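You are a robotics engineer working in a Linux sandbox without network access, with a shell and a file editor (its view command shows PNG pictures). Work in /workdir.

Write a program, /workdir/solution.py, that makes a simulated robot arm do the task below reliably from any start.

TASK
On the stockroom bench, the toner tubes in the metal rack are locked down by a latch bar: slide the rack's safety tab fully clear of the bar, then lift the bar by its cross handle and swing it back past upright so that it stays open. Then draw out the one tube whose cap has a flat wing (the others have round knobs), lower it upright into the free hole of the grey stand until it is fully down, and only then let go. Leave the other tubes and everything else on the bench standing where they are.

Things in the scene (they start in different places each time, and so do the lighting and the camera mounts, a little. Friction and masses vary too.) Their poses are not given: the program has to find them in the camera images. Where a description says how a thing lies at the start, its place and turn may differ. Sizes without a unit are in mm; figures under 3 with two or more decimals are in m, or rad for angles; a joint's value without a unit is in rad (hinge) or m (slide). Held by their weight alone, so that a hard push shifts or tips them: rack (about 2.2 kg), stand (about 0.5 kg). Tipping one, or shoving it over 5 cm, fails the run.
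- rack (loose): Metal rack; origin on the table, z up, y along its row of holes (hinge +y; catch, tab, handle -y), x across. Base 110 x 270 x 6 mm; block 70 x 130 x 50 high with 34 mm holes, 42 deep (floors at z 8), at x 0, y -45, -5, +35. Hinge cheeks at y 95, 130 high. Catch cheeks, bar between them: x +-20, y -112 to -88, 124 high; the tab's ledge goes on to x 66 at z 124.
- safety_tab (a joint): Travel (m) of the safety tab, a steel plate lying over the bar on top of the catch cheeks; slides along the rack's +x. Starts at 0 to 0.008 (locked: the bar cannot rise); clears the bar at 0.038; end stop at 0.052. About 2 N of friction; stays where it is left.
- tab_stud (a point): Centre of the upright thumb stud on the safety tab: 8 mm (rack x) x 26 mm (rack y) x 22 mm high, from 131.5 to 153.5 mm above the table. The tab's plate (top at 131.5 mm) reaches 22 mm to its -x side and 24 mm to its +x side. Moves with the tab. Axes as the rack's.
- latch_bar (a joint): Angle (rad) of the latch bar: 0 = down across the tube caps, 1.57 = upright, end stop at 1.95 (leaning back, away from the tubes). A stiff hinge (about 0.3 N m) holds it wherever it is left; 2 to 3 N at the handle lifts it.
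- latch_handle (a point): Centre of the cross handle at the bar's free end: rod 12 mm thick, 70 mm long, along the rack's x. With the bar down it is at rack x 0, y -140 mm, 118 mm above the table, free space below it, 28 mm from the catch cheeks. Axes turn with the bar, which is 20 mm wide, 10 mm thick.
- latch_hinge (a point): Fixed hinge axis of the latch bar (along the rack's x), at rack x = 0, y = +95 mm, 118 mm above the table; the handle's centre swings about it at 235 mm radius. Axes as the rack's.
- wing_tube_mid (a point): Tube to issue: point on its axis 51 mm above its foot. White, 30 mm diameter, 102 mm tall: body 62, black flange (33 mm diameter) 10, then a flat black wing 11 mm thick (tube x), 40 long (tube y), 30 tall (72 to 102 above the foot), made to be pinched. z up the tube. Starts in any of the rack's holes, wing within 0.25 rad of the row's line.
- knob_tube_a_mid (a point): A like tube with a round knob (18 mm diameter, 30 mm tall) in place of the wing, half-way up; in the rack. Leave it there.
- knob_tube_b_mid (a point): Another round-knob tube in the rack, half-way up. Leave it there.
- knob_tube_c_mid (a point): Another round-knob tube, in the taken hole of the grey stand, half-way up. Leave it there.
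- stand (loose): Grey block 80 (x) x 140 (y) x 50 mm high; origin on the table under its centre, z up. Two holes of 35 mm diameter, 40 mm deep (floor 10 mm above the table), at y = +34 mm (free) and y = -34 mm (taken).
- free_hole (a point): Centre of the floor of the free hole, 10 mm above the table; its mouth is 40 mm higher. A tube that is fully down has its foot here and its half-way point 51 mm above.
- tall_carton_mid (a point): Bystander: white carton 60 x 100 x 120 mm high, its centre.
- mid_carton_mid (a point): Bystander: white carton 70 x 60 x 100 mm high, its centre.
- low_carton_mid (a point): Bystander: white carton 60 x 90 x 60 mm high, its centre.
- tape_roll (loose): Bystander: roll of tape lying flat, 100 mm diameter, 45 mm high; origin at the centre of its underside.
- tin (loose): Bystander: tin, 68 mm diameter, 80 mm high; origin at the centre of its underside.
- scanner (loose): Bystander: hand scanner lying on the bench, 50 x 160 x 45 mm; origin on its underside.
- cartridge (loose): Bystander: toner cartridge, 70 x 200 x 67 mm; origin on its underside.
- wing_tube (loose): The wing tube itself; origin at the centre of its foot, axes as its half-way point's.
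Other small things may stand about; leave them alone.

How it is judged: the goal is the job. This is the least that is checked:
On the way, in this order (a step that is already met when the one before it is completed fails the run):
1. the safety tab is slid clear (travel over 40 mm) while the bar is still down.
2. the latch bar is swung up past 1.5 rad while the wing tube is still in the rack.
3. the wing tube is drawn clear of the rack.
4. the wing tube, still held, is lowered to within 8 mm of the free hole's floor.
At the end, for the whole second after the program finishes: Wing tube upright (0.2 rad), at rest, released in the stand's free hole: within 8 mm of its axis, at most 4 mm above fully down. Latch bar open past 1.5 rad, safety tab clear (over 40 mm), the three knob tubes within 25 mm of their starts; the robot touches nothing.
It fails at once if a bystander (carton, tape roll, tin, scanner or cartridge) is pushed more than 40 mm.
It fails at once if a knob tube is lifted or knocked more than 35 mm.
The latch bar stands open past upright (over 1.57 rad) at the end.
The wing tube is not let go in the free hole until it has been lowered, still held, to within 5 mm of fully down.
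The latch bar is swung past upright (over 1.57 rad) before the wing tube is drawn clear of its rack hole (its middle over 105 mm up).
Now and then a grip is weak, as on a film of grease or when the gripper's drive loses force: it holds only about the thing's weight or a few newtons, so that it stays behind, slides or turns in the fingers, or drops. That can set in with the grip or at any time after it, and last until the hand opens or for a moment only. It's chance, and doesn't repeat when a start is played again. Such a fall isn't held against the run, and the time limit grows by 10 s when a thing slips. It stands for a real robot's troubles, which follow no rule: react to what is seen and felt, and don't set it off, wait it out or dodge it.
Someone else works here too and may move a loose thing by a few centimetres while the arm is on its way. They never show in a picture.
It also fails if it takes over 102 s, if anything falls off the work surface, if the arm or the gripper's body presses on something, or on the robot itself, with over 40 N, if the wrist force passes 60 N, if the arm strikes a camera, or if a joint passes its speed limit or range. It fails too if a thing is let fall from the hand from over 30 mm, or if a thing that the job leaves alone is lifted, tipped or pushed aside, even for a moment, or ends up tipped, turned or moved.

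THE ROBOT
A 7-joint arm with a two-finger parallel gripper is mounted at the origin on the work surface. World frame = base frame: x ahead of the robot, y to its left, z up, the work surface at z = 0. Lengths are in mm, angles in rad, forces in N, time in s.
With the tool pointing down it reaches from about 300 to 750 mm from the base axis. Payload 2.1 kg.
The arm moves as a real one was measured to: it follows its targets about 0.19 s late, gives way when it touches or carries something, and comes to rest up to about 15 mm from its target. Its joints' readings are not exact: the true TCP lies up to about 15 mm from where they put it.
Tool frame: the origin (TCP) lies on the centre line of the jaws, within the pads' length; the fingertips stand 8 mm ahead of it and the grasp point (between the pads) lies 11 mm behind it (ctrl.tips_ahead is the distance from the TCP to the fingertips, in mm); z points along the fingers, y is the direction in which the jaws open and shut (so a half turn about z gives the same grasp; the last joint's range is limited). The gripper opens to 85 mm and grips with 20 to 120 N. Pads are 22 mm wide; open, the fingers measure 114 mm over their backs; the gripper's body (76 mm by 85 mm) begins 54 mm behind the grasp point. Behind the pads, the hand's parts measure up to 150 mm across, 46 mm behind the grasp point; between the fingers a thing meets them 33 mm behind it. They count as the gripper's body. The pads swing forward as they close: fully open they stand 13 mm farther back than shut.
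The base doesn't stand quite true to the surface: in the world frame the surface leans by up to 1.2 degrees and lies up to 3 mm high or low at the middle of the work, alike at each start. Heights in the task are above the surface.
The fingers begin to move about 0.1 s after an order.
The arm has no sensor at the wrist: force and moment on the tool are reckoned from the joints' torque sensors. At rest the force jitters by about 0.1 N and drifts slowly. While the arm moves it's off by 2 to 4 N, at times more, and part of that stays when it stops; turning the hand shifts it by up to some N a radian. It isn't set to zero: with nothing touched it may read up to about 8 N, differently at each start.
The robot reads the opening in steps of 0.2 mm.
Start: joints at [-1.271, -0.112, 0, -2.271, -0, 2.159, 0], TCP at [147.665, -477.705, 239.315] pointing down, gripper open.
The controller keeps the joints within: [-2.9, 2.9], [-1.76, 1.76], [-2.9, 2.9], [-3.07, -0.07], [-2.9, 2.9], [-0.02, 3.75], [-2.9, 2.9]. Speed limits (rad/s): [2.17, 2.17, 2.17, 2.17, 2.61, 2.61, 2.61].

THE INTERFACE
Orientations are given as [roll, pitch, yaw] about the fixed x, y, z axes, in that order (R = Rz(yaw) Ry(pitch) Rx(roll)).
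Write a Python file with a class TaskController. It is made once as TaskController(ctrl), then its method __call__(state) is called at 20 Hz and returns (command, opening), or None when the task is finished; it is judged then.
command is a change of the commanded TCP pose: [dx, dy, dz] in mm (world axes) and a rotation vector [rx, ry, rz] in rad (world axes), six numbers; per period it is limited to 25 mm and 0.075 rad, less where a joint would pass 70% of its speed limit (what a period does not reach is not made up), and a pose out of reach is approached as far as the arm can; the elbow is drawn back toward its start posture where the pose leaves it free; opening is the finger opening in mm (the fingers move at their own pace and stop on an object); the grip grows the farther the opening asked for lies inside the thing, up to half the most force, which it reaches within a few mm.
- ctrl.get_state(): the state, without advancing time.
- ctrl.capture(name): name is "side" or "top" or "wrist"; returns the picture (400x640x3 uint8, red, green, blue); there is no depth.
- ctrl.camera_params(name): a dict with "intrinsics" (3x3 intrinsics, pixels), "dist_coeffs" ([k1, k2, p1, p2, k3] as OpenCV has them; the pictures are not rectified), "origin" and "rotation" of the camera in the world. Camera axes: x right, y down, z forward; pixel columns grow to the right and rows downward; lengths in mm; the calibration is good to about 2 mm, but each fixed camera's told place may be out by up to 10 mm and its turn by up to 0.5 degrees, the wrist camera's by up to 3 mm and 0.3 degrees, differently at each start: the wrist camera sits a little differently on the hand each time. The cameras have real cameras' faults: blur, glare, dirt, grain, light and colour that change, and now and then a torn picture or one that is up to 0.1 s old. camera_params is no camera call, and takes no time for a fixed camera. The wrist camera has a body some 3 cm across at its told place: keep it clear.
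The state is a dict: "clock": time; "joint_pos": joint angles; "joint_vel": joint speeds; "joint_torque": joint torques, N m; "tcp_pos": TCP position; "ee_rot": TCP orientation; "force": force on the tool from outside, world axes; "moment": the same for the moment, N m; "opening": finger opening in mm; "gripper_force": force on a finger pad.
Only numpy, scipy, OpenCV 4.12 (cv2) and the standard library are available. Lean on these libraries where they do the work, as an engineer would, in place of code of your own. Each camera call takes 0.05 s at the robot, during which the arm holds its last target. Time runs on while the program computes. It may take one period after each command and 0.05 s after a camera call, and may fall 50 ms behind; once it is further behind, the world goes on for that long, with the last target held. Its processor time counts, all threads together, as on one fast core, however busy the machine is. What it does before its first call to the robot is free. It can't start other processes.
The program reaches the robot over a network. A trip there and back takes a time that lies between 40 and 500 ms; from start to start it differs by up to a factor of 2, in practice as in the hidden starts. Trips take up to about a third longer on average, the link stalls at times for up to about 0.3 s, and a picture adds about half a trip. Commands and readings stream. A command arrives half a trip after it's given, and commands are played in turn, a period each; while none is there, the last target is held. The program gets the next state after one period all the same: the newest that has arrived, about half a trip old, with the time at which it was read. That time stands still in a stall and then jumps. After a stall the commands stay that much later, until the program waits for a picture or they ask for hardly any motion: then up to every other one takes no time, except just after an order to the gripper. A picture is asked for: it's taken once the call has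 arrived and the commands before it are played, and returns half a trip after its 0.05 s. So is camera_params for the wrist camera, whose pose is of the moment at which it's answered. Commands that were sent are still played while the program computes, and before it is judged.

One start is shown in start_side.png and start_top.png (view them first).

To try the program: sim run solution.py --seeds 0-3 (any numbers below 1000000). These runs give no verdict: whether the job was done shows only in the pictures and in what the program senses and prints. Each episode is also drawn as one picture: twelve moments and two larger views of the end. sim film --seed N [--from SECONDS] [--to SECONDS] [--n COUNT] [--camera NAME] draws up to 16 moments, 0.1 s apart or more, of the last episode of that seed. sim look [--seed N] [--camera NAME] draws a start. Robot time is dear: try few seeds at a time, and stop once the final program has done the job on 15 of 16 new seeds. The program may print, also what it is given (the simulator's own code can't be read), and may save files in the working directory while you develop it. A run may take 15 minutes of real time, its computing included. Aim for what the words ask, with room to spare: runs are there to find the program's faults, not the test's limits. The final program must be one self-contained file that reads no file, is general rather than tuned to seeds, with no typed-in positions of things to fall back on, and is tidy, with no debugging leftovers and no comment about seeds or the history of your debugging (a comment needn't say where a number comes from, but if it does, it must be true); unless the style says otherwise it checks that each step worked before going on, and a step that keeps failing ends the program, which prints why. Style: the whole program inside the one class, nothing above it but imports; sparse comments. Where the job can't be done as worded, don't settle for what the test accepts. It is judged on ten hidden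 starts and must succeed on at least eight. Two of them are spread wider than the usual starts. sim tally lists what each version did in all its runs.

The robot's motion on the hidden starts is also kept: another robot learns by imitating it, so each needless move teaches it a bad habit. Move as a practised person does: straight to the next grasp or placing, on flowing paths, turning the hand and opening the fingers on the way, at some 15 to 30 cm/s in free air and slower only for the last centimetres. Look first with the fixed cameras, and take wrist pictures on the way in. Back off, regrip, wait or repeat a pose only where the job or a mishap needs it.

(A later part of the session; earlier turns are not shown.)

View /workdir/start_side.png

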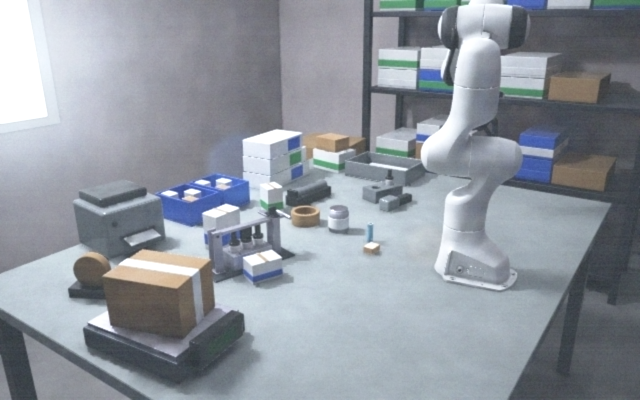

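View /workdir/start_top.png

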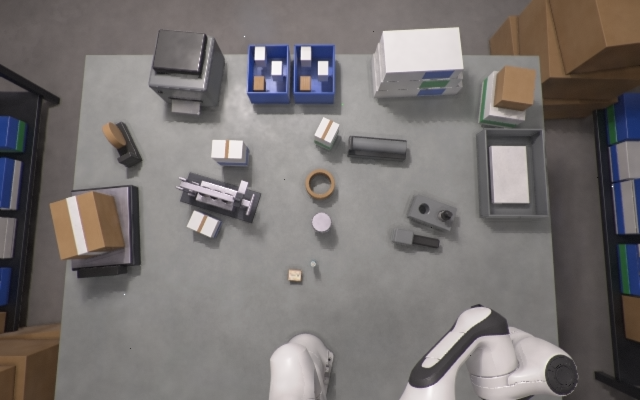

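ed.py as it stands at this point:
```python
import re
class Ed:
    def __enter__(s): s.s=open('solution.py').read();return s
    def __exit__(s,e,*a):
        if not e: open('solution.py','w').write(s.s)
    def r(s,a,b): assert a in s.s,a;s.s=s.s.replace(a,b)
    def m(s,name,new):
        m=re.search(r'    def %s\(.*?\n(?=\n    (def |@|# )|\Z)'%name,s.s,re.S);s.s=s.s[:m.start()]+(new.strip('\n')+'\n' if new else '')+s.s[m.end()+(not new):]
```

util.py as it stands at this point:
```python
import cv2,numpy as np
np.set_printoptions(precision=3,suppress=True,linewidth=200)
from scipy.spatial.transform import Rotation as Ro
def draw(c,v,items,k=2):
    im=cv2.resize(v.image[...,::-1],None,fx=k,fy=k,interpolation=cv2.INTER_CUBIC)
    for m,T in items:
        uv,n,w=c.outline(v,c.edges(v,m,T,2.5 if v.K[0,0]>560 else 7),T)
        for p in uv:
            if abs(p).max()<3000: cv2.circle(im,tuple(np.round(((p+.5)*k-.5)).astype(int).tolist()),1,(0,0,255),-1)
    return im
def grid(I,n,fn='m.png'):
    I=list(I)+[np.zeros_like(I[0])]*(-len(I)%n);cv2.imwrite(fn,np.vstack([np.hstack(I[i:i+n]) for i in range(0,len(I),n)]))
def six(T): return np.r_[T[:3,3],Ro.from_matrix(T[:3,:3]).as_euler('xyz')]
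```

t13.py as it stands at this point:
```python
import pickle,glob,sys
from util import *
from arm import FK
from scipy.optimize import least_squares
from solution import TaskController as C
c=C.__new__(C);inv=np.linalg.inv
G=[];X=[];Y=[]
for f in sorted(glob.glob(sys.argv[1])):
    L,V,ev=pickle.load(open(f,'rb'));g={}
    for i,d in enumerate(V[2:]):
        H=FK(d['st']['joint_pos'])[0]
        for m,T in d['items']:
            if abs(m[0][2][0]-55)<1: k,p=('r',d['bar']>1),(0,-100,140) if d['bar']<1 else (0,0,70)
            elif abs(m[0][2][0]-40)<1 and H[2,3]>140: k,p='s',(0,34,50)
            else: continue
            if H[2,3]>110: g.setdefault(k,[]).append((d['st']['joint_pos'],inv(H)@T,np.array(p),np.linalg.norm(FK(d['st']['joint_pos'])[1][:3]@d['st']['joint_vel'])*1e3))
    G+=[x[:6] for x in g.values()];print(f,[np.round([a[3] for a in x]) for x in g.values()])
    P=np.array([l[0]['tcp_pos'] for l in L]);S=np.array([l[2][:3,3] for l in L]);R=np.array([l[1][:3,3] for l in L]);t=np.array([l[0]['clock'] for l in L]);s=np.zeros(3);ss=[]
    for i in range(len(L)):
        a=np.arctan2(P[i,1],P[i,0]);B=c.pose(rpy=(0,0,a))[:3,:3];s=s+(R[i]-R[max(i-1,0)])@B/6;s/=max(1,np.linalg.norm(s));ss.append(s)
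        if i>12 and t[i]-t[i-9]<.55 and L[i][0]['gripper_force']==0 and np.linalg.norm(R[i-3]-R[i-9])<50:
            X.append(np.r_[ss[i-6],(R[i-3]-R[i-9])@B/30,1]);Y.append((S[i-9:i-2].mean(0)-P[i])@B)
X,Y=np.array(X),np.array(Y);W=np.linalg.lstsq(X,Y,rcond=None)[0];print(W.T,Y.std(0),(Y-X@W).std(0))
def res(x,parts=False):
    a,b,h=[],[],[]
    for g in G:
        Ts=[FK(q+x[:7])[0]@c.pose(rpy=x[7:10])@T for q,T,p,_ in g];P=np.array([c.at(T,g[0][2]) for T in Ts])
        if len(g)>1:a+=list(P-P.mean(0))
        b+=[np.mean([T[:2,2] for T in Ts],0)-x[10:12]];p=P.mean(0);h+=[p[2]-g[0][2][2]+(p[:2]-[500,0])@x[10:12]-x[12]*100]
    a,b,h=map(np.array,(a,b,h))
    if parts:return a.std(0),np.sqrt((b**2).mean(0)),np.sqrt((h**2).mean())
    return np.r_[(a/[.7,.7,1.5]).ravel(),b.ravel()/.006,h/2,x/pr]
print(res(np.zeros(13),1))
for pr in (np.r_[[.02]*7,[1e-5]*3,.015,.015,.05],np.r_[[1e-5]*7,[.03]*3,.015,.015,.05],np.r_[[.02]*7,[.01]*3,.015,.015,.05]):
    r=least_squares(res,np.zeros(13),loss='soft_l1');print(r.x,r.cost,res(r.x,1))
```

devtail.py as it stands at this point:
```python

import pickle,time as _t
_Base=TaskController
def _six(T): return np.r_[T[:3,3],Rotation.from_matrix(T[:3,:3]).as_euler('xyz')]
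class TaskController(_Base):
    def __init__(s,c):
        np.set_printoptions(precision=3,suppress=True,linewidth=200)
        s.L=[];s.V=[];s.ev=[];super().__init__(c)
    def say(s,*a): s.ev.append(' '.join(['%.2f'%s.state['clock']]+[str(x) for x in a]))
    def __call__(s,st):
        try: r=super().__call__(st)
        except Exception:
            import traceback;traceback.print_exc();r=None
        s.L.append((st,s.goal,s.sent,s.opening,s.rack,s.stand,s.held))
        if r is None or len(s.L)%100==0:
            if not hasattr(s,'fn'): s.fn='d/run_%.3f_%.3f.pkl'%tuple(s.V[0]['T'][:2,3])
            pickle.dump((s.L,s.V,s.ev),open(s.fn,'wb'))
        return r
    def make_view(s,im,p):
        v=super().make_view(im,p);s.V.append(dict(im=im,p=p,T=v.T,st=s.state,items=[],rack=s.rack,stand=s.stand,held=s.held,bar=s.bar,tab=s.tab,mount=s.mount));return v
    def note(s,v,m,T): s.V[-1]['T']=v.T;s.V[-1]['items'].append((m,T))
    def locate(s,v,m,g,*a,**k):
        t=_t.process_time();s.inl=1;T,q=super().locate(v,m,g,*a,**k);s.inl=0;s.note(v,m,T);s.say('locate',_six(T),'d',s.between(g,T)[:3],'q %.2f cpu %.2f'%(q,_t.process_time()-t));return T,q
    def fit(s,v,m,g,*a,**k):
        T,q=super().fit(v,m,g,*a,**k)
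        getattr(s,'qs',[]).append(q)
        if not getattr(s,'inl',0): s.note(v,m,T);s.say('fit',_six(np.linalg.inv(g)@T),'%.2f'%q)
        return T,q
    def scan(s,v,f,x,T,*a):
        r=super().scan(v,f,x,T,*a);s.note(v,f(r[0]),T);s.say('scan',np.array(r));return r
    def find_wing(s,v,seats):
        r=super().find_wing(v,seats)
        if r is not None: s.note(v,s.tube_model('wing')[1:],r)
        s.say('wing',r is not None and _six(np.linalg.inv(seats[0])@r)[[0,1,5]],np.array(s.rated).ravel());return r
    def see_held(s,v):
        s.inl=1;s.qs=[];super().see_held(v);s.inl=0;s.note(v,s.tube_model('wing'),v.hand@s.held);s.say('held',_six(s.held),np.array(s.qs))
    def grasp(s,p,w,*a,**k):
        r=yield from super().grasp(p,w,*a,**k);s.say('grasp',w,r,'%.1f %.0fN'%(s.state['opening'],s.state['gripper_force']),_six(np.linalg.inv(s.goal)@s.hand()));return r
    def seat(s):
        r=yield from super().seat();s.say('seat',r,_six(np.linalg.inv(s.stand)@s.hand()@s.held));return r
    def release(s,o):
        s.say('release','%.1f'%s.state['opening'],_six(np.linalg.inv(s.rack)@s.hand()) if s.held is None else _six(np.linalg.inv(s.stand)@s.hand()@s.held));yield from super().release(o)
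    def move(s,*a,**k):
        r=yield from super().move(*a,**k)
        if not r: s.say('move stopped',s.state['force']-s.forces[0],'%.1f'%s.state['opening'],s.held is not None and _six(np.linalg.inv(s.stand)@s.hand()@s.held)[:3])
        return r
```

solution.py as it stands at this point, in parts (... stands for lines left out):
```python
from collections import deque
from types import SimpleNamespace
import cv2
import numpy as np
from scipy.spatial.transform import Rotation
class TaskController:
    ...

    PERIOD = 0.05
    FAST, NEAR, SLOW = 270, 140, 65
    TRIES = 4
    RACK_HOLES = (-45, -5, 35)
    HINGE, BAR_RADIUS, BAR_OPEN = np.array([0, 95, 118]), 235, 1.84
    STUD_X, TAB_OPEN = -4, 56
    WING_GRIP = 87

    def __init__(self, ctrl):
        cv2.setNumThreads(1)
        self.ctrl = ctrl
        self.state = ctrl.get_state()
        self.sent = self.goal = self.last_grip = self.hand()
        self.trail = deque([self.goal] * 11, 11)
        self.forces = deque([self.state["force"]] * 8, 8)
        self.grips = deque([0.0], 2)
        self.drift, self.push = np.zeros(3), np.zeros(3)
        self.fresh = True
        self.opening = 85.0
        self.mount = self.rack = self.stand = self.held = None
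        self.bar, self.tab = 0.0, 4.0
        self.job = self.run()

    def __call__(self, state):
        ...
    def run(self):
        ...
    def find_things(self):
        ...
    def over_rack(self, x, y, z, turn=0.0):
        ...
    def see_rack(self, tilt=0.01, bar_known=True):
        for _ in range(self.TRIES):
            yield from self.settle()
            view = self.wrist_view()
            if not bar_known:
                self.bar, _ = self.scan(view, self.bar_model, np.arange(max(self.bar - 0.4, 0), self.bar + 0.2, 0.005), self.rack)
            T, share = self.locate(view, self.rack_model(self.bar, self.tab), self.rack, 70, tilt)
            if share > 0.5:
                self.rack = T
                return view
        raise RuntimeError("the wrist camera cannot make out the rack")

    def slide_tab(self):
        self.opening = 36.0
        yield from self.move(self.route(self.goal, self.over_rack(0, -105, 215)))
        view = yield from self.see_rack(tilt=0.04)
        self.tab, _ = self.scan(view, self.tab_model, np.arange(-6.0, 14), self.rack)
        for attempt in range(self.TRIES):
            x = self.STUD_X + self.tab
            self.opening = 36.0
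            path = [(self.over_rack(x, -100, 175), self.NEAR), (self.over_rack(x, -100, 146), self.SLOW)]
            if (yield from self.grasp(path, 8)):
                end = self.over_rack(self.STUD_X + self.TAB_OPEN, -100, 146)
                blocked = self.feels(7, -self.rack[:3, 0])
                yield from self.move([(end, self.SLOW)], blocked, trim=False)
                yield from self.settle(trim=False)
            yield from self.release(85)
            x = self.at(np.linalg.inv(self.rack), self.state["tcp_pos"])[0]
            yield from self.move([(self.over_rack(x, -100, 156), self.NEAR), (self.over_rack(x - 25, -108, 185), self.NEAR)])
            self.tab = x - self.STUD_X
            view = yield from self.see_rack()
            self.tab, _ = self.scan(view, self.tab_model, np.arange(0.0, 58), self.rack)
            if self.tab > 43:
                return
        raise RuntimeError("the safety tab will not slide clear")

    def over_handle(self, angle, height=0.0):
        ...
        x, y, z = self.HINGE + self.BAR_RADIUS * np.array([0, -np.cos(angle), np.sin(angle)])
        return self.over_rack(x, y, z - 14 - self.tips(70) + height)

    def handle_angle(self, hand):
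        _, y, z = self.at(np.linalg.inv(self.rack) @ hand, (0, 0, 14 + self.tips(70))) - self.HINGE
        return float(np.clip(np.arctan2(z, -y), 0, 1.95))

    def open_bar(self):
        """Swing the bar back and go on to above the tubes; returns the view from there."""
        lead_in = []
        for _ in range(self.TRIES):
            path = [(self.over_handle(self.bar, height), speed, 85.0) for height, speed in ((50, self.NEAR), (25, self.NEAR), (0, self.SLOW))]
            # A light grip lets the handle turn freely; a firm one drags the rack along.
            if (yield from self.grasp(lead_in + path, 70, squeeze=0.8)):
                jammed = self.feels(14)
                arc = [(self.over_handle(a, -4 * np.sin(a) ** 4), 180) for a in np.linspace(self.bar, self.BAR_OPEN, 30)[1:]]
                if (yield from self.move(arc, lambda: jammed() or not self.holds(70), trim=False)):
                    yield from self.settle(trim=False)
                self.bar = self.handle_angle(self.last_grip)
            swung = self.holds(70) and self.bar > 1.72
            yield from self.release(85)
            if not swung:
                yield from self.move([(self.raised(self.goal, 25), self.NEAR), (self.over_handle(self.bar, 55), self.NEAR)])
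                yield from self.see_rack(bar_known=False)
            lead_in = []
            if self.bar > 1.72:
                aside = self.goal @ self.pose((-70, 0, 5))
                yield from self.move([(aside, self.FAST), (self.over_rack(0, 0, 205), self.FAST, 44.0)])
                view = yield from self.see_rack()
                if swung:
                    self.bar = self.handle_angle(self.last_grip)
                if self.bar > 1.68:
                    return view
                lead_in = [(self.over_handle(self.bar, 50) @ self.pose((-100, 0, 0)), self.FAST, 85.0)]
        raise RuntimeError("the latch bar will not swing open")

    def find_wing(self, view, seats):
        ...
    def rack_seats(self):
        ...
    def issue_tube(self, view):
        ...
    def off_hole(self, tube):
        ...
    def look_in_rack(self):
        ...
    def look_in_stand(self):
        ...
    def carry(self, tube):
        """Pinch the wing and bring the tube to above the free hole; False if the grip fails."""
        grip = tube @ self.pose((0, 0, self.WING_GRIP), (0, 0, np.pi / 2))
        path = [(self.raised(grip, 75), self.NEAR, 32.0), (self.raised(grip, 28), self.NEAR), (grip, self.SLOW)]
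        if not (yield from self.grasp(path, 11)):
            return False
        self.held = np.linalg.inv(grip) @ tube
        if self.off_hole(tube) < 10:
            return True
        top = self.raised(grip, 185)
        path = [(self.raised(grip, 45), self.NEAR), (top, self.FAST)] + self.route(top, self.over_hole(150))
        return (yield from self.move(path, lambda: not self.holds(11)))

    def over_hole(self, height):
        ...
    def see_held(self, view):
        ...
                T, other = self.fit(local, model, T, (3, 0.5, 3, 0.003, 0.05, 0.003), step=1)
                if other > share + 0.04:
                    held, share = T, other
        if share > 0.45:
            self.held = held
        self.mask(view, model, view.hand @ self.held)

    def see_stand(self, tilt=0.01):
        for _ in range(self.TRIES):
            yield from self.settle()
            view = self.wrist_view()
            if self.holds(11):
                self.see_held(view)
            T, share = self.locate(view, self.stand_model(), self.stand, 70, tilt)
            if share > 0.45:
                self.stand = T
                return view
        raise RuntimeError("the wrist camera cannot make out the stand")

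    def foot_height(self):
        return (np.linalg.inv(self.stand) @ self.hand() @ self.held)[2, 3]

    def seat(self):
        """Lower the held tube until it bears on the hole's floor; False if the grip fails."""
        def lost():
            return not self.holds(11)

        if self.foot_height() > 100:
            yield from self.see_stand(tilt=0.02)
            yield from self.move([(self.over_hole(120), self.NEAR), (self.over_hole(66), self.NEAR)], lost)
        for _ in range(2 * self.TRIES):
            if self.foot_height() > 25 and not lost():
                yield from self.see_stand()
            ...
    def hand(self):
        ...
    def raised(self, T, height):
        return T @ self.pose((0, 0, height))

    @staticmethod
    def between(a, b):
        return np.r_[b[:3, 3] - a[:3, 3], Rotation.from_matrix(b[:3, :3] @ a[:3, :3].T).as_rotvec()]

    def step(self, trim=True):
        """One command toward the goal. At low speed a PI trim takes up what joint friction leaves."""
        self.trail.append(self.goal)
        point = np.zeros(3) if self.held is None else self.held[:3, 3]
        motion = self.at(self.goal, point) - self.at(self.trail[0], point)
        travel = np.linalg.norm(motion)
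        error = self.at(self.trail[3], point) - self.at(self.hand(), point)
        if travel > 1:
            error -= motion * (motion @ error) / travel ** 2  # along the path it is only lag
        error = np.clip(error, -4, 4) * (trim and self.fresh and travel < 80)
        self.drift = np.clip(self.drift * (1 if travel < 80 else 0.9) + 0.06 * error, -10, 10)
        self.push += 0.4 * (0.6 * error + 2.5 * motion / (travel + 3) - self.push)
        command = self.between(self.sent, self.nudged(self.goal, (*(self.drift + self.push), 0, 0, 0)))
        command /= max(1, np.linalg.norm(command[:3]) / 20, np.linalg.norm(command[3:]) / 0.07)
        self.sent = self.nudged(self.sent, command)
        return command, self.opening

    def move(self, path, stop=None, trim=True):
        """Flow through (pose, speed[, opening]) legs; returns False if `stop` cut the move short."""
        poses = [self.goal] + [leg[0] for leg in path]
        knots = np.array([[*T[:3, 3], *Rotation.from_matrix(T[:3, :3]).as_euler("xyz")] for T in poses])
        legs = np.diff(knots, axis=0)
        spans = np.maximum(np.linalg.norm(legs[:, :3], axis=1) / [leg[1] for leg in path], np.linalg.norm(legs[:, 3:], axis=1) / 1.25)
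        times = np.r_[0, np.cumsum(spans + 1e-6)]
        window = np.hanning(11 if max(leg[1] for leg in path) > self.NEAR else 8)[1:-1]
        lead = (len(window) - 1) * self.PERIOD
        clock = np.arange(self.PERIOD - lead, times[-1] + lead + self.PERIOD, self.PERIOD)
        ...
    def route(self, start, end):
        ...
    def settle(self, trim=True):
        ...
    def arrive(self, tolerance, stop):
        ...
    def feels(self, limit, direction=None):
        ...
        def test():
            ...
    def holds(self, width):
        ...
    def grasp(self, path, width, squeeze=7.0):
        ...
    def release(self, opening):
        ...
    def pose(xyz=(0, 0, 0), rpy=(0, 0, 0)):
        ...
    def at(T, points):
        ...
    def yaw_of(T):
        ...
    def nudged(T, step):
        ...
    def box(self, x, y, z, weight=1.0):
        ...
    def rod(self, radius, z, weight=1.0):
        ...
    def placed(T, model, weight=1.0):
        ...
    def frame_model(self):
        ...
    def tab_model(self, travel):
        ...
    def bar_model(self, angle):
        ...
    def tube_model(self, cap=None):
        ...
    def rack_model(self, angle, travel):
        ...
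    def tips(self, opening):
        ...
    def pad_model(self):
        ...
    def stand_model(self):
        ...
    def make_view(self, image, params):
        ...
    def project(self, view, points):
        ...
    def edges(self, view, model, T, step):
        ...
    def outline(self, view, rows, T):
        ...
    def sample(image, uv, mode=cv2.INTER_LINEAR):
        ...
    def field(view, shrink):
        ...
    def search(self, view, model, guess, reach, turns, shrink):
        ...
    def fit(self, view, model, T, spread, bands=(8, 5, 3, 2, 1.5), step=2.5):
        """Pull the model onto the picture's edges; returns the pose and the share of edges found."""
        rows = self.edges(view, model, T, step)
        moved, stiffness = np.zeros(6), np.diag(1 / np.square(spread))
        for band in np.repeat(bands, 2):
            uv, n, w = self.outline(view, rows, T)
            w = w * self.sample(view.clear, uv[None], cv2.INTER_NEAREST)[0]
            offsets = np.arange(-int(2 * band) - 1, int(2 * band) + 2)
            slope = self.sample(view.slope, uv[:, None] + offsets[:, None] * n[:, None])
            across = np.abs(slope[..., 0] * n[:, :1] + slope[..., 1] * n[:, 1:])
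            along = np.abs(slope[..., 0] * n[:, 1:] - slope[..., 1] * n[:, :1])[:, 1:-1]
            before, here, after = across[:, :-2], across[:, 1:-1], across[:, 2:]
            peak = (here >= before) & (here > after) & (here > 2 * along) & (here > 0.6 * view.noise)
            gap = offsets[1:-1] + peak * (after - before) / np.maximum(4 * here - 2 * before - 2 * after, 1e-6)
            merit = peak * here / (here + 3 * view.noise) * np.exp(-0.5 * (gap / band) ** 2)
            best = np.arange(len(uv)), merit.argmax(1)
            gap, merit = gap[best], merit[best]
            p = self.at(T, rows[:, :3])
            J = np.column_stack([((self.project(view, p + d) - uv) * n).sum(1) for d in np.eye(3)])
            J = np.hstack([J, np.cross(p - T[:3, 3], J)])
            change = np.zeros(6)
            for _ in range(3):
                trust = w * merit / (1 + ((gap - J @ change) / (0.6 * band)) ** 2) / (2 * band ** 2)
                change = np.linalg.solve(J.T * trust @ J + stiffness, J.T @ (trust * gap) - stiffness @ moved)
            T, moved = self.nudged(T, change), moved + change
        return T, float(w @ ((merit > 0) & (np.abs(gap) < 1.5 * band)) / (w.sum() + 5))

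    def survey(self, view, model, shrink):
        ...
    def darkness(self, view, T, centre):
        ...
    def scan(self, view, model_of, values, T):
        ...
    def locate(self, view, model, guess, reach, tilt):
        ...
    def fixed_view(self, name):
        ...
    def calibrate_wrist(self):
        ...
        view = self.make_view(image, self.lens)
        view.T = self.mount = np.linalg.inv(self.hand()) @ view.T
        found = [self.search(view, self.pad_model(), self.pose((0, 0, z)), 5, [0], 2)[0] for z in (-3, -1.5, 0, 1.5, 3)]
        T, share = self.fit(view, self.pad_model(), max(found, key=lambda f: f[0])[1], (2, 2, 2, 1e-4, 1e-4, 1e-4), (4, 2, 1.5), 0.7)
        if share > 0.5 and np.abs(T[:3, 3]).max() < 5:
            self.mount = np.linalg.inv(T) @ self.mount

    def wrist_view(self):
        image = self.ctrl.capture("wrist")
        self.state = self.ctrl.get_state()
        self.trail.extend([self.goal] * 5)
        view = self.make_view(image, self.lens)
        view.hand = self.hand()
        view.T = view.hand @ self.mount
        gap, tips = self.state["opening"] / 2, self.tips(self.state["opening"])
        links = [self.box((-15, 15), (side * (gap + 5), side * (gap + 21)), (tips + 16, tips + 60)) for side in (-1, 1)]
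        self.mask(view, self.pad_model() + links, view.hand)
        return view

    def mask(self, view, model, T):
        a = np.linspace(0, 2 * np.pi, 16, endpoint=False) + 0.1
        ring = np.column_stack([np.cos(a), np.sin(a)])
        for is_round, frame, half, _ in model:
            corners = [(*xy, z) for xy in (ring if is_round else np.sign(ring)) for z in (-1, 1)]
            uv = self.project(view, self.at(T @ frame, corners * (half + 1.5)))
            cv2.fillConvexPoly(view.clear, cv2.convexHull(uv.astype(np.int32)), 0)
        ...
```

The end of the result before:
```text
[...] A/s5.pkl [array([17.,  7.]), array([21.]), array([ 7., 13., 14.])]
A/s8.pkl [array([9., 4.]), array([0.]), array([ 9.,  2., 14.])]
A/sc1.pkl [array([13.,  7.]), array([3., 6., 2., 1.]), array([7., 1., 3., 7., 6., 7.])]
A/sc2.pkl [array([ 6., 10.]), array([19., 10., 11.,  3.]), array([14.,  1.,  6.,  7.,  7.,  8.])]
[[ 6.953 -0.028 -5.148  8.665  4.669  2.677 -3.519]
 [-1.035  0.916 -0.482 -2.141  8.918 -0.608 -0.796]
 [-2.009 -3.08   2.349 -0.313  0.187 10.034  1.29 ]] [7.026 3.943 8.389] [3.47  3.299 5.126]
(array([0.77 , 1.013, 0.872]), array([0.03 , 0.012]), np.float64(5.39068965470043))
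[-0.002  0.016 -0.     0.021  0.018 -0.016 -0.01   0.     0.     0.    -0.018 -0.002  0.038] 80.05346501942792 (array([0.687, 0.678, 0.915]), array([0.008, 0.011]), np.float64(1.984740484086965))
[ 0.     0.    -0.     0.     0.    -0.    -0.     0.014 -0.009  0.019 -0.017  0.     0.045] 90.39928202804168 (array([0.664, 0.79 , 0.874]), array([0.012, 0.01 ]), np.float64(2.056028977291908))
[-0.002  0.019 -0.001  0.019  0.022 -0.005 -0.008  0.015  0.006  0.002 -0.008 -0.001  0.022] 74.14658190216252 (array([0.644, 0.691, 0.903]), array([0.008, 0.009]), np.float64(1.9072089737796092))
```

```bash
cd /workdir; python3 - <<'E'
from ed import Ed
with Ed() as e:
    e.r("float(w @ ((merit > 0) & (np.abs(gap) < 1.5 * band)) / (w.sum() + 5))","float(w @ merit / (w.sum() + 5))")
    e.r("returns the pose and the share of edges found","returns the pose and how well it matches (0 to 1)")
s=open('t13.py').read()
s=s.replace("g.setdefault(k,[]).append((d['st']['joint_pos'],","g.setdefault(k,[]).append((d['st']['joint_pos']*wt+(1-wt)*[l[0] for l in L if l[0]['clock']<d['st']['clock']-.1][-1]['joint_pos'],").replace("G=[];","wt=float(sys.argv[2]);G=[];").replace(";print(f,[np.round([a[3] for a in x]) for x in g.values()])","").replace(";print(W.T,Y.std(0),(Y-X@W).std(0))","")
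open('t13.py','w').write(s)
E
for w in .7 .5 .3; do python3 t13.py 'A/*' $w; done
cat > t14.py <<'E'
import pickle,glob
from util import *
from types import SimpleNamespace as N
from solution import TaskController as C
c=C.__new__(C);c.ctrl=N(tips_ahead=8);m=c.tube_model('wing');I=[]
Z=np.arange(-106,-78,2);print(Z)
for f in sorted(glob.glob('A/*')):
    V=[d for d in pickle.load(open(f,'rb'))[1] if d['held'] is not None][:2]
    for d in V:
        v=c.make_view(d['im'],d['p']);v.T=d['mount'];c.state=d['st'];c.mask(v,[c.box((-11,11),(s*7.5,s*22),(-7,40)) for s in(-1,1)],np.eye(4))
        F=[c.fit(v,m,c.search(v,m,c.pose((0,0,z),(0,0,-np.pi/2)),(8,0),[0],2)[0][1],(3,.5,.01,.003,.01,.003),(3,1.5),1) for z in Z]
        b=max(F,key=lambda f:f[1]);print(f,np.array([f[1]*100 for f in F]).astype(int),six(b[0]))
    v.image=(255*(v.image/255.)**.6).astype(np.uint8);I.append(draw(c,v,[(m,b[0])],3)[500:,830:1250])
grid(I,4)
E
python3 t14.py
```

View /workdir/m.png

```text
(array([0.637, 0.919, 0.822]), array([0.03 , 0.012]), np.float64(5.133663271464485))
[-0.     0.002 -0.005  0.003  0.017 -0.005 -0.015  0.     0.     0.    -0.023 -0.001  0.039] 68.27985814418757 (array([0.689, 0.457, 0.824]), array([0.008, 0.01 ]), np.float64(1.7506268041640163))
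[ 0.    -0.    -0.     0.     0.     0.    -0.     0.009 -0.011  0.026 -0.022 -0.     0.045] 77.58200890237326 (array([0.609, 0.624, 0.819]), array([0.012, 0.01 ]), np.float64(1.6991518110314519))
[-0.     0.005 -0.005  0.001  0.022  0.003 -0.013  0.012  0.006  0.003 -0.015 -0.     0.028] 63.88493833363945 (array([0.675, 0.465, 0.813]), array([0.008, 0.009]), np.float64(1.6233389589513456))
(array([0.919, 0.962, 0.921]), array([0.03 , 0.013]), np.float64(5.0260119570275394))
[ 0.001 -0.005 -0.008 -0.007  0.017  0.    -0.015  0.     0.     0.    -0.026 -0.     0.039] 77.50959143970526 (array([0.902, 0.415, 0.961]), array([0.008, 0.01 ]), np.float64(1.7091984369521753))
[ 0.    -0.    -0.     0.     0.     0.    -0.     0.005 -0.011  0.026 -0.025 -0.     0.043] 92.23226268750709 (array([0.871, 0.684, 0.917]), array([0.012, 0.01 ]), np.float64(1.7022340541002257))
[ 0.001 -0.003 -0.008 -0.008  0.023  0.007 -0.013  0.01   0.007  0.003 -0.018  0.001  0.032] 73.86699056266124 (array([0.906, 0.415, 0.953]), array([0.008, 0.009]), np.float64(1.544000213633388))
(array([1.317, 1.079, 1.098]), array([0.03 , 0.013]), np.float64(4.97343263845165))
[ 0.003 -0.01  -0.01  -0.016  0.018  0.006 -0.015  0.     0.     0.    -0.028  0.     0.036] 98.9447058556831 (array([1.202, 0.482, 1.189]), array([0.008, 0.01 ]), np.float64(1.7926547774584434))
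[ 0.    -0.    -0.    -0.     0.     0.    -0.     0.002 -0.012  0.024 -0.028 -0.001  0.042] 120.89856012478546 (array([1.238, 0.834, 1.093]), array([0.012, 0.01 ]), np.float64(1.9191080608705606))
[ 0.003 -0.009 -0.01  -0.017  0.024  0.011 -0.014  0.008  0.007  0.003 -0.022  0.002  0.031] 95.98181366553901 (array([1.213, 0.478, 1.185]), array([0.008, 0.009]), np.float64(1.5772002321392409))
[-106 -104 -102 -100  -98  -96  -94  -92  -90  -88  -86  -84  -82  -80]
A/s0.pkl [42 44 44 45 45 46 47 46 45 43 40 40 38 36] [  2.98    0.344 -94.      0.002  -0.001  -1.571]
A/s0.pkl [46 46 47 48 50 51 51 50 49 48 46 44 42 39] [  3.776   0.473 -96.      0.004  -0.     -1.571]
A/s3.pkl [16 17 33 42 43 44 44 46 47 46 46 45 45 43] [  5.      0.397 -90.      0.003  -0.     -1.571]
A/s3.pkl [22 29 44 45 46 46 48 50 50 52 51 50 49 46] [  4.259   0.379 -88.      0.004  -0.     -1.571]
A/s4.pkl [46 47 48 49 47 49 50 52 53 53 50 49 47 43] [  1.612   0.065 -88.      0.002   0.001  -1.57 ]
A/s4.pkl [51 52 52 53 53 54 57 57 59 58 56 54 51 47] [  2.447   0.202 -90.      0.003   0.001  -1.57 ]
A/s5.pkl [45 45 45 44 44 47 48 49 48 47 45 43 41 39] [  1.005   0.191 -92.     -0.001  -0.     -1.571]
A/s5.pkl [45 45 45 43 46 48 49 49 49 48 47 45 45 45] [  0.158   0.078 -90.     -0.003   0.001  -1.571]
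A/s8.pkl [25 41 44 46 50 50 47 47 49 50 49 49 51 49] [  0.961  -0.08  -82.      0.003   0.     -1.57 ]
A/s8.pkl [21 21 48 48 51 51 49 51 52 53 54 52 54 51] [  1.145  -0.05  -82.      0.005   0.001  -1.57 ]
A/sc1.pkl [24 23 27 28 28 40 41 42 43 46 48 48 49 49] [  2.66    0.014 -82.      0.001   0.001  -1.57 ]
A/sc1.pkl [24 24 27 28 28 39 41 42 44 46 48 49 50 49] [  2.656   0.007 -82.      0.001   0.001  -1.57 ]
A/sc2.pkl [20 41 42 41 41 40 42 43 43 44 44 43 42 40] [  2.911   0.285 -88.     -0.     -0.     -1.57 ]
A/sc2.pkl [17 41 42 42 41 40 42 43 44 44 43 43 41 39] [  3.054   0.289 -88.      0.002  -0.     -1.57 ]
```

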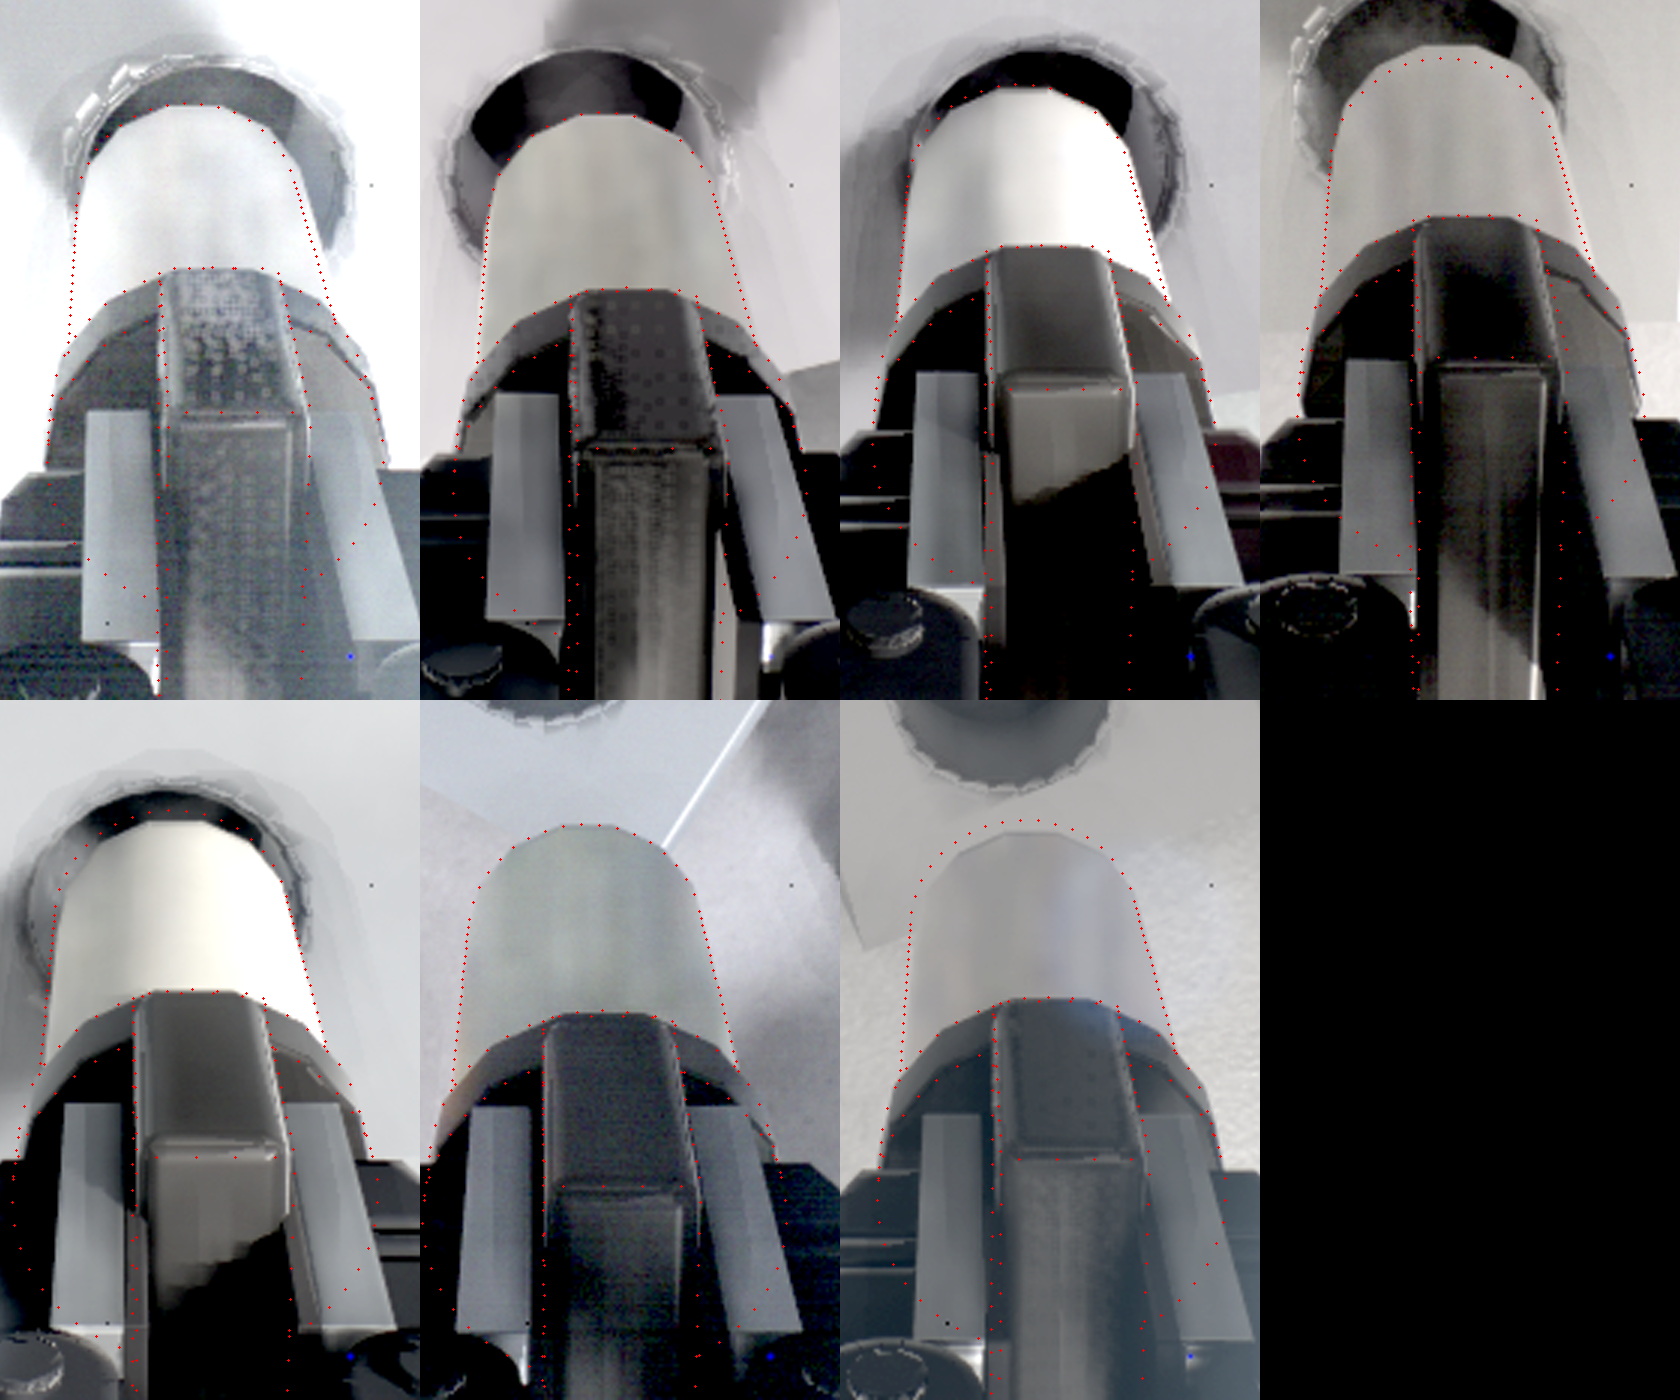

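```bash
cd /workdir; python3 - <<'E'
from ed import Ed
with Ed() as e:
    e.m('step','''
    def step(self, trim=True):
        """One command toward the goal, with a lead against joint friction and a PI trim across the path."""
        point = np.zeros(3) if self.held is None else self.held[:3, 3]
        self.heading += (self.goal[:3, 3] - self.trail[-1][:3, 3]) / 5
        self.heading /= max(1, np.linalg.norm(self.heading))
        self.trail.append(self.goal)
        motion = self.at(self.goal, point) - self.at(self.trail[0], point)
        if np.linalg.norm(motion) > 80:
            self.drift, self.error = 0.9 * self.drift, np.zeros(3)
        elif trim and self.fresh:
            along = motion + 0.5 * self.heading
            error = self.at(self.trail[3], point) - self.at(self.hand(), point)
            self.error = np.clip(error - along * (along @ error) / (along @ along + 1e-6), -4, 4)
            self.drift = np.clip(self.drift + 0.06 * self.error, -10, 10)
        plane = self.pose(rpy=(0, 0, np.arctan2(self.goal[1, 3], self.goal[0, 3])))[:3, :3]
        self.lead += 0.4 * (plane @ self.FRICTION @ plane.T @ self.heading + 0.6 * self.error - self.lead)
        command = self.between(self.sent, self.nudged(self.goal, (*(self.drift + self.lead), 0, 0, 0)))
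        command /= max(1, np.linalg.norm(command[:3]) / 20, np.linalg.norm(command[3:]) / 0.07)
        self.sent = self.nudged(self.sent, command)
        return command, self.opening
''')
    e.r("self.drift, self.push = np.zeros(3), np.zeros(3)","self.heading, self.error, self.drift, self.lead = np.zeros((4, 3))")
    e.r("    WING_GRIP = 87\n","""    WING_GRIP = 87
    # How far the hand falls short, by direction of travel (outward, sideways, up).
    FRICTION = np.array([[5.0, 0, -3.5], [0, 1.0, 0], [-1.5, 0, 2.0]])
""")
    e.m('settle','''
    def settle(self):
        """Let the lagging arm come to rest."""
        for tick in range(25):
            before = self.state
            yield self.step(trim=False)
            elapsed = self.state["clock"] - before["clock"]
            if tick >= 2 and np.linalg.norm(self.state["tcp_pos"] - before["tcp_pos"]) < 35 * elapsed:
                return
''')
    e.r("self.settle(trim=False)","self.settle()")
    e.m('wrist_view','''
    def wrist_view(self):
        before = self.hand()
        image = self.ctrl.capture("wrist")
        self.state = self.ctrl.get_state()
        self.trail.extend([self.goal] * 5)
        view = self.make_view(image, self.lens)
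        view.hand = self.nudged(before, 0.75 * self.between(before, self.hand()))
        view.T = view.hand @ self.mount
        gap, tips = self.state["opening"] / 2, self.tips(self.state["opening"])
        links = [self.box((-13, 13), (side * (gap + 5), side * (gap + 21)), (tips + 16, tips + 60)) for side in (-1, 1)]
        self.mask(view, self.pad_model() + links, view.hand)
        return view
''')
    e.m('locate','''
    def locate(self, view, model, guess, tilt):
        """Pose of a thing in a wrist picture, which may be some centimetres from the guess, and its score."""
        spread = (10, 10, 10, tilt, tilt, 0.1)
        found = self.search(view, model, guess, 70, np.arange(-0.3, 0.31, 0.05), 9)
        fits = [self.fit(view, model, T, spread, (14, 8, 4, 2), 5) for T in [guess] + [T for _, T in found[:3]]]
        best = max(fits, key=lambda f: f[1])[0]
        sight = view.T[:3, 2]
        fits = [self.fit(view, model, self.nudged(best, (*(depth * sight), 0, 0, 0)), spread, (3, 1.5)) for depth in (-4, 0, 4)]
        return max(fits, key=lambda f: f[1])
''')
    e.r(", 70, tilt)",", tilt)")
    e.m('see_held','''
    def see_held(self, view, slides):
        """Update where the tube sits in the fingers; it can slide or swing only between the pads."""
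        body, *cap = self.tube_model("wing")
        model = self.placed(np.eye(4), [body], 3) + cap
        local = SimpleNamespace(**{**vars(view), "T": self.mount})
        spread = (4, 0.5, 0.01, 0.003, 0.05, 0.003)
        fits = []
        for slide in slides:
            level = self.pose((0, 0, self.held[2, 3] + slide), (0, 0, -np.pi / 2))
            swings = (-0.5, -0.35, -0.2, -0.1, -0.05, 0, 0.05, 0.1, 0.2, 0.35, 0.5)
            found = [self.search(local, model, self.pose(rpy=(0, swing, 0)) @ level, (12, 0), [0], 4)[0] for swing in swings]
            T, score = self.fit(local, model, max(found, key=lambda f: f[0])[1], spread, (6, 3, 1.5), 1.5)
            fits.append((score - 0.004 * abs(slide), T))
        self.qs = [f[0] for f in fits]
        score, T = max(fits, key=lambda f: f[0])
        if score > 0.2:
            self.held = T
        self.mask(view, model, view.hand @ self.held)
''')
    e.r("def see_stand(self, tilt=0.01)","def see_stand(self, tilt=0.005, slides=(0, -6, -12, -18))")
    e.r("self.see_held(view)","self.see_held(view, slides)")
    e.r("share","score");e.r("score > 0.5:","score > 0.33:");e.r("score > 0.45:","score > 0.2:");e.r("score > 0.5 and","score > 0.25 and")
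    e.m('foot_height','''
    def foot(self):
        """The held tube's foot: its distance from the free hole's axis and its height above the bench."""
        tube = self.hand() @ self.held
        return self.off_hole(tube), (np.linalg.inv(self.stand) @ tube)[2, 3]
''')
    e.m('seat','''
    def lost_tube(self):
        return not self.holds(11)

    def seat(self):
        """Lower the held tube until it bears on the hole's floor; False if the grip fails."""
        if self.foot()[1] > 100:
            yield from self.see_stand(tilt=0.01)
            if (yield from self.move([(self.over_hole(125), self.NEAR), (self.over_hole(66), self.NEAR)], self.lost_tube)):
                yield from self.see_stand()
        for _ in range(2 * self.TRIES):
            if self.lost_tube():
                return False
            yield from self.lower()
            if self.foot()[1] > 15 and not self.lost_tube():
                self.goal = self.over_hole(self.foot()[1])
                yield from self.see_stand(slides=(0,) if self.foot()[1] > 42 else (-12, -6, 0, 7, 14, 21, 28))
            height = self.foot()[1]
            if height < 24 or self.lost_tube():
                return not self.lost_tube()
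            self.held = self.raised(self.held, 49 - height)  # it stands on the rim, which tells its height
            yield from self.move([(self.over_hole(62), self.SLOW), (self.over_hole(58), 30)], self.lost_tube, trim=False)
            yield from self.see_stand(slides=(0,))
        raise RuntimeError("the wing tube will not go down the free hole")

    def lower(self):
        bears = self.feels(5, self.stand[:3, 2])

        def stop():
            return bears() or self.lost_tube()

        if self.foot()[1] > 50:
            yield from self.move([(self.over_hole(55), 35)], stop)
            self.heading = -self.stand[:3, 2]
            for _ in range(30):
                if self.foot()[0] < 1.2 or stop():
                    break
                yield self.step()
        legs = ((43, 30), (22, self.SLOW), (-8, 30))
        yield from self.move([(self.over_hole(z), speed) for z, speed in legs if z < max(self.foot()[1], 0)], stop)
        yield from self.settle()
''')
    e.r("lambda: not self.holds(11))","self.lost_tube)")
    e.r('''                arc = [(self.over_handle(a, -4 * np.sin(a) ** 4), 180) for a in np.linspace(self.bar, self.BAR_OPEN, 30)[1:]]
                if (yield from self.move(arc,''','''                if (yield from self.move(self.arc(),''')
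    e.r('''    def open_bar(self):''','''    def arc(self):
        """Legs of the swing. About half of the rack's apparent lean is the wrist's error, which is taken out."""
        start = self.over_handle(self.bar)[:3, 3]
        lean = np.cross((0, 0, 1), self.rack[:3, 2])
        poses = [self.over_handle(a, -2 * np.sin(a) ** 4) for a in np.linspace(self.bar, self.BAR_OPEN, 30)[1:]]
        return [(self.nudged(T, (*np.cross(-lean / 2, T[:3, 3] - start), 0, 0, 0)), 180) for T in poses]

    def open_bar(self):''')
s=open('devtail.py').read()
s=s.replace("def see_held(s,v):","def see_held(s,v,*a):").replace("super().see_held(v)","t=_t.process_time();super().see_held(v,*a)").replace("np.array(s.qs))","np.array(s.qs),'cpu %.2f'%(_t.process_time()-t))").replace("_six(np.linalg.inv(g)@T),'%.2f'%q","T[:3,3],'%.2f'%q")
open('devtail.py','w').write(s)
E
cat > t15.py <<'E'
import pickle,glob,time,sys
from util import *
from types import SimpleNamespace as N
from solution import TaskController as C
from multiprocessing import Pool
cv2.setNumThreads(1)
def job(f):
  c=C.__new__(C);c.ctrl=N(tips_ahead=8);r=np.random.default_rng(0);out=[]
  for i,d in enumerate(pickle.load(open(f,'rb'))[1][:8]):
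    if i<2:continue
    v=c.make_view(d['im'],d['p']);v.T=d['T'];c.state=d['st'];c.mask(v,c.pad_model(),d['T']@np.linalg.inv(d['mount']))
    for m,T in d['items']:
        if m[0][0] and d['held'] is not None: c.mask(v,m,T)
        if abs(m[0][2][0]-55)<1:m=c.rack_model(d['bar'],d['tab']);p=(0,-100,140) if d['bar']<1 else (0,0,90)
        elif abs(m[0][2][0]-40)<1:m=c.stand_model();p=(0,34,50)
        else: continue
        o=[];t=time.process_time()
        for k in range(10):
            G=c.pose(np.r_[T[:2,3]+r.uniform(-45,45,2),0],(0,0,c.yaw_of(T)+r.uniform(-.2,.2))) if i in(2,5) else c.nudged(T,np.r_[r.uniform(-35,35,2),r.normal(0,2),0,0,r.uniform(-.15,.15)])
            F,q=c.locate(v,m,G,{2:.04,5:.01}.get(i,.007));o.append([*(c.at(F,p)-c.at(T,p)),q])
        o=np.array(o);bad=np.linalg.norm(o[:,:2],axis=1)>4;out.append(f"{f} {i} bad {o[bad,3].round(2)} q {o[~bad,3].min():.2f} mean {o[~bad,:3].mean(0).round(1)} ptp {np.ptp(o[~bad,:3],axis=0).round(1)} cpu {(time.process_time()-t)/10:.2f}")
  return '\n'.join(out)
with Pool(4) as p: print('\n'.join(p.map(job,sorted(glob.glob(sys.argv[1])))))
E
OMP_NUM_THREADS=1 python3 t15.py 'A/s?.pkl'
```

```text
A/s0.pkl 2 bad [] q 0.50 mean [ 0.   0.  -0.1] ptp [0. 0. 0.] cpu 0.11
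A/s0.pkl 3 bad [] q 0.43 mean [ 0.1 -0.  -0.1] ptp [0.2 0.  0.2] cpu 0.12
A/s0.pkl 4 bad [] q 0.57 mean [-0.  0. -0.] ptp [0. 0. 0.] cpu 0.15
A/s0.pkl 5 bad [] q 0.46 mean [-0.   0.  -0.2] ptp [0. 0. 0.] cpu 0.05
A/s0.pkl 6 bad [0.37 0.38] q 0.28 mean [-0.1  0.1 -0.4] ptp [0.2 0.4 1.2] cpu 0.06
A/s0.pkl 7 bad [0.28 0.28 0.28] q 0.32 mean [-0.   0.1 -0.1] ptp [0. 0. 0.] cpu 0.05
A/s3.pkl 2 bad [0.26] q 0.56 mean [-0.  -0.   0.1] ptp [0.1 0.2 0.4] cpu 0.12
A/s3.pkl 3 bad [] q 0.53 mean [-0. -0.  0.] ptp [0. 0. 0.] cpu 0.12
A/s3.pkl 4 bad [] q 0.64 mean [-0.   0.1 -0.1] ptp [0. 0. 0.] cpu 0.14
A/s3.pkl 5 bad [] q 0.44 mean [-0.   0.  -0.4] ptp [0.  0.  0.1] cpu 0.04
A/s3.pkl 6 bad [] q 0.38 mean [-0. -0. -0.] ptp [0.  0.  0.1] cpu 0.05
A/s3.pkl 7 bad [] q 0.30 mean [-0.  -0.1  0.2] ptp [0.  0.  0.1] cpu 0.05
A/s4.pkl 2 bad [] q 0.61 mean [-0.  -0.1  0.2] ptp [0. 0. 0.] cpu 0.11
A/s4.pkl 3 bad [] q 0.58 mean [ 0.  0. -0.] ptp [0. 0. 0.] cpu 0.12
A/s4.pkl 4 bad [] q 0.66 mean [-0. -0.  0.] ptp [0. 0. 0.] cpu 0.14
A/s4.pkl 5 bad [] q 0.39 mean [-0.2  0.1  1. ] ptp [0.2 0.4 0.4] cpu 0.05
A/s4.pkl 6 bad [] q 0.42 mean [ 0.4  0.4 -2. ] ptp [0.8 1.1 4.9] cpu 0.05
A/s4.pkl 7 bad [] q 0.44 mean [ 0. -0.  0.] ptp [0.1 0.1 0.5] cpu 0.05
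A/s5.pkl 2 bad [] q 0.54 mean [ 0.  -0.  -0.1] ptp [0.1 0.1 0.7] cpu 0.11
A/s5.pkl 3 bad [] q 0.51 mean [-0.1 -0.   0. ] ptp [0. 0. 0.] cpu 0.11
A/s5.pkl 4 bad [] q 0.63 mean [ 0. -0. -0.] ptp [0. 0. 0.] cpu 0.14
A/s5.pkl 5 bad [] q 0.47 mean [ 0.  -0.   0.1] ptp [0.  0.  0.1] cpu 0.04
A/s5.pkl 6 bad [] q 0.46 mean [-0.  -0.   0.1] ptp [0. 0. 0.] cpu 0.05
A/s5.pkl 7 bad [0.28 0.25] q 0.32 mean [-0.  -0.   0.1] ptp [0.  0.1 0.4] cpu 0.05
A/s8.pkl 2 bad [] q 0.61 mean [ 0.  0. -0.] ptp [0. 0. 0.] cpu 0.10
A/s8.pkl 3 bad [] q 0.57 mean [-0.  0. -0.] ptp [0. 0. 0.] cpu 0.11
A/s8.pkl 4 bad [] q 0.61 mean [ 0. -0.  0.] ptp [0. 0. 0.] cpu 0.14
A/s8.pkl 5 bad [] q 0.41 mean [-0.4 -0.9  4.9] ptp [0.  0.1 0.3] cpu 0.04
A/s8.pkl 6 bad [] q 0.42 mean [ 0.  -0.   0.3] ptp [0. 0. 0.] cpu 0.05
A/s8.pkl 7 bad [] q 0.32 mean [-0.3 -0.7  1.1] ptp [0.3 0.7 1.1] cpu 0.05
```

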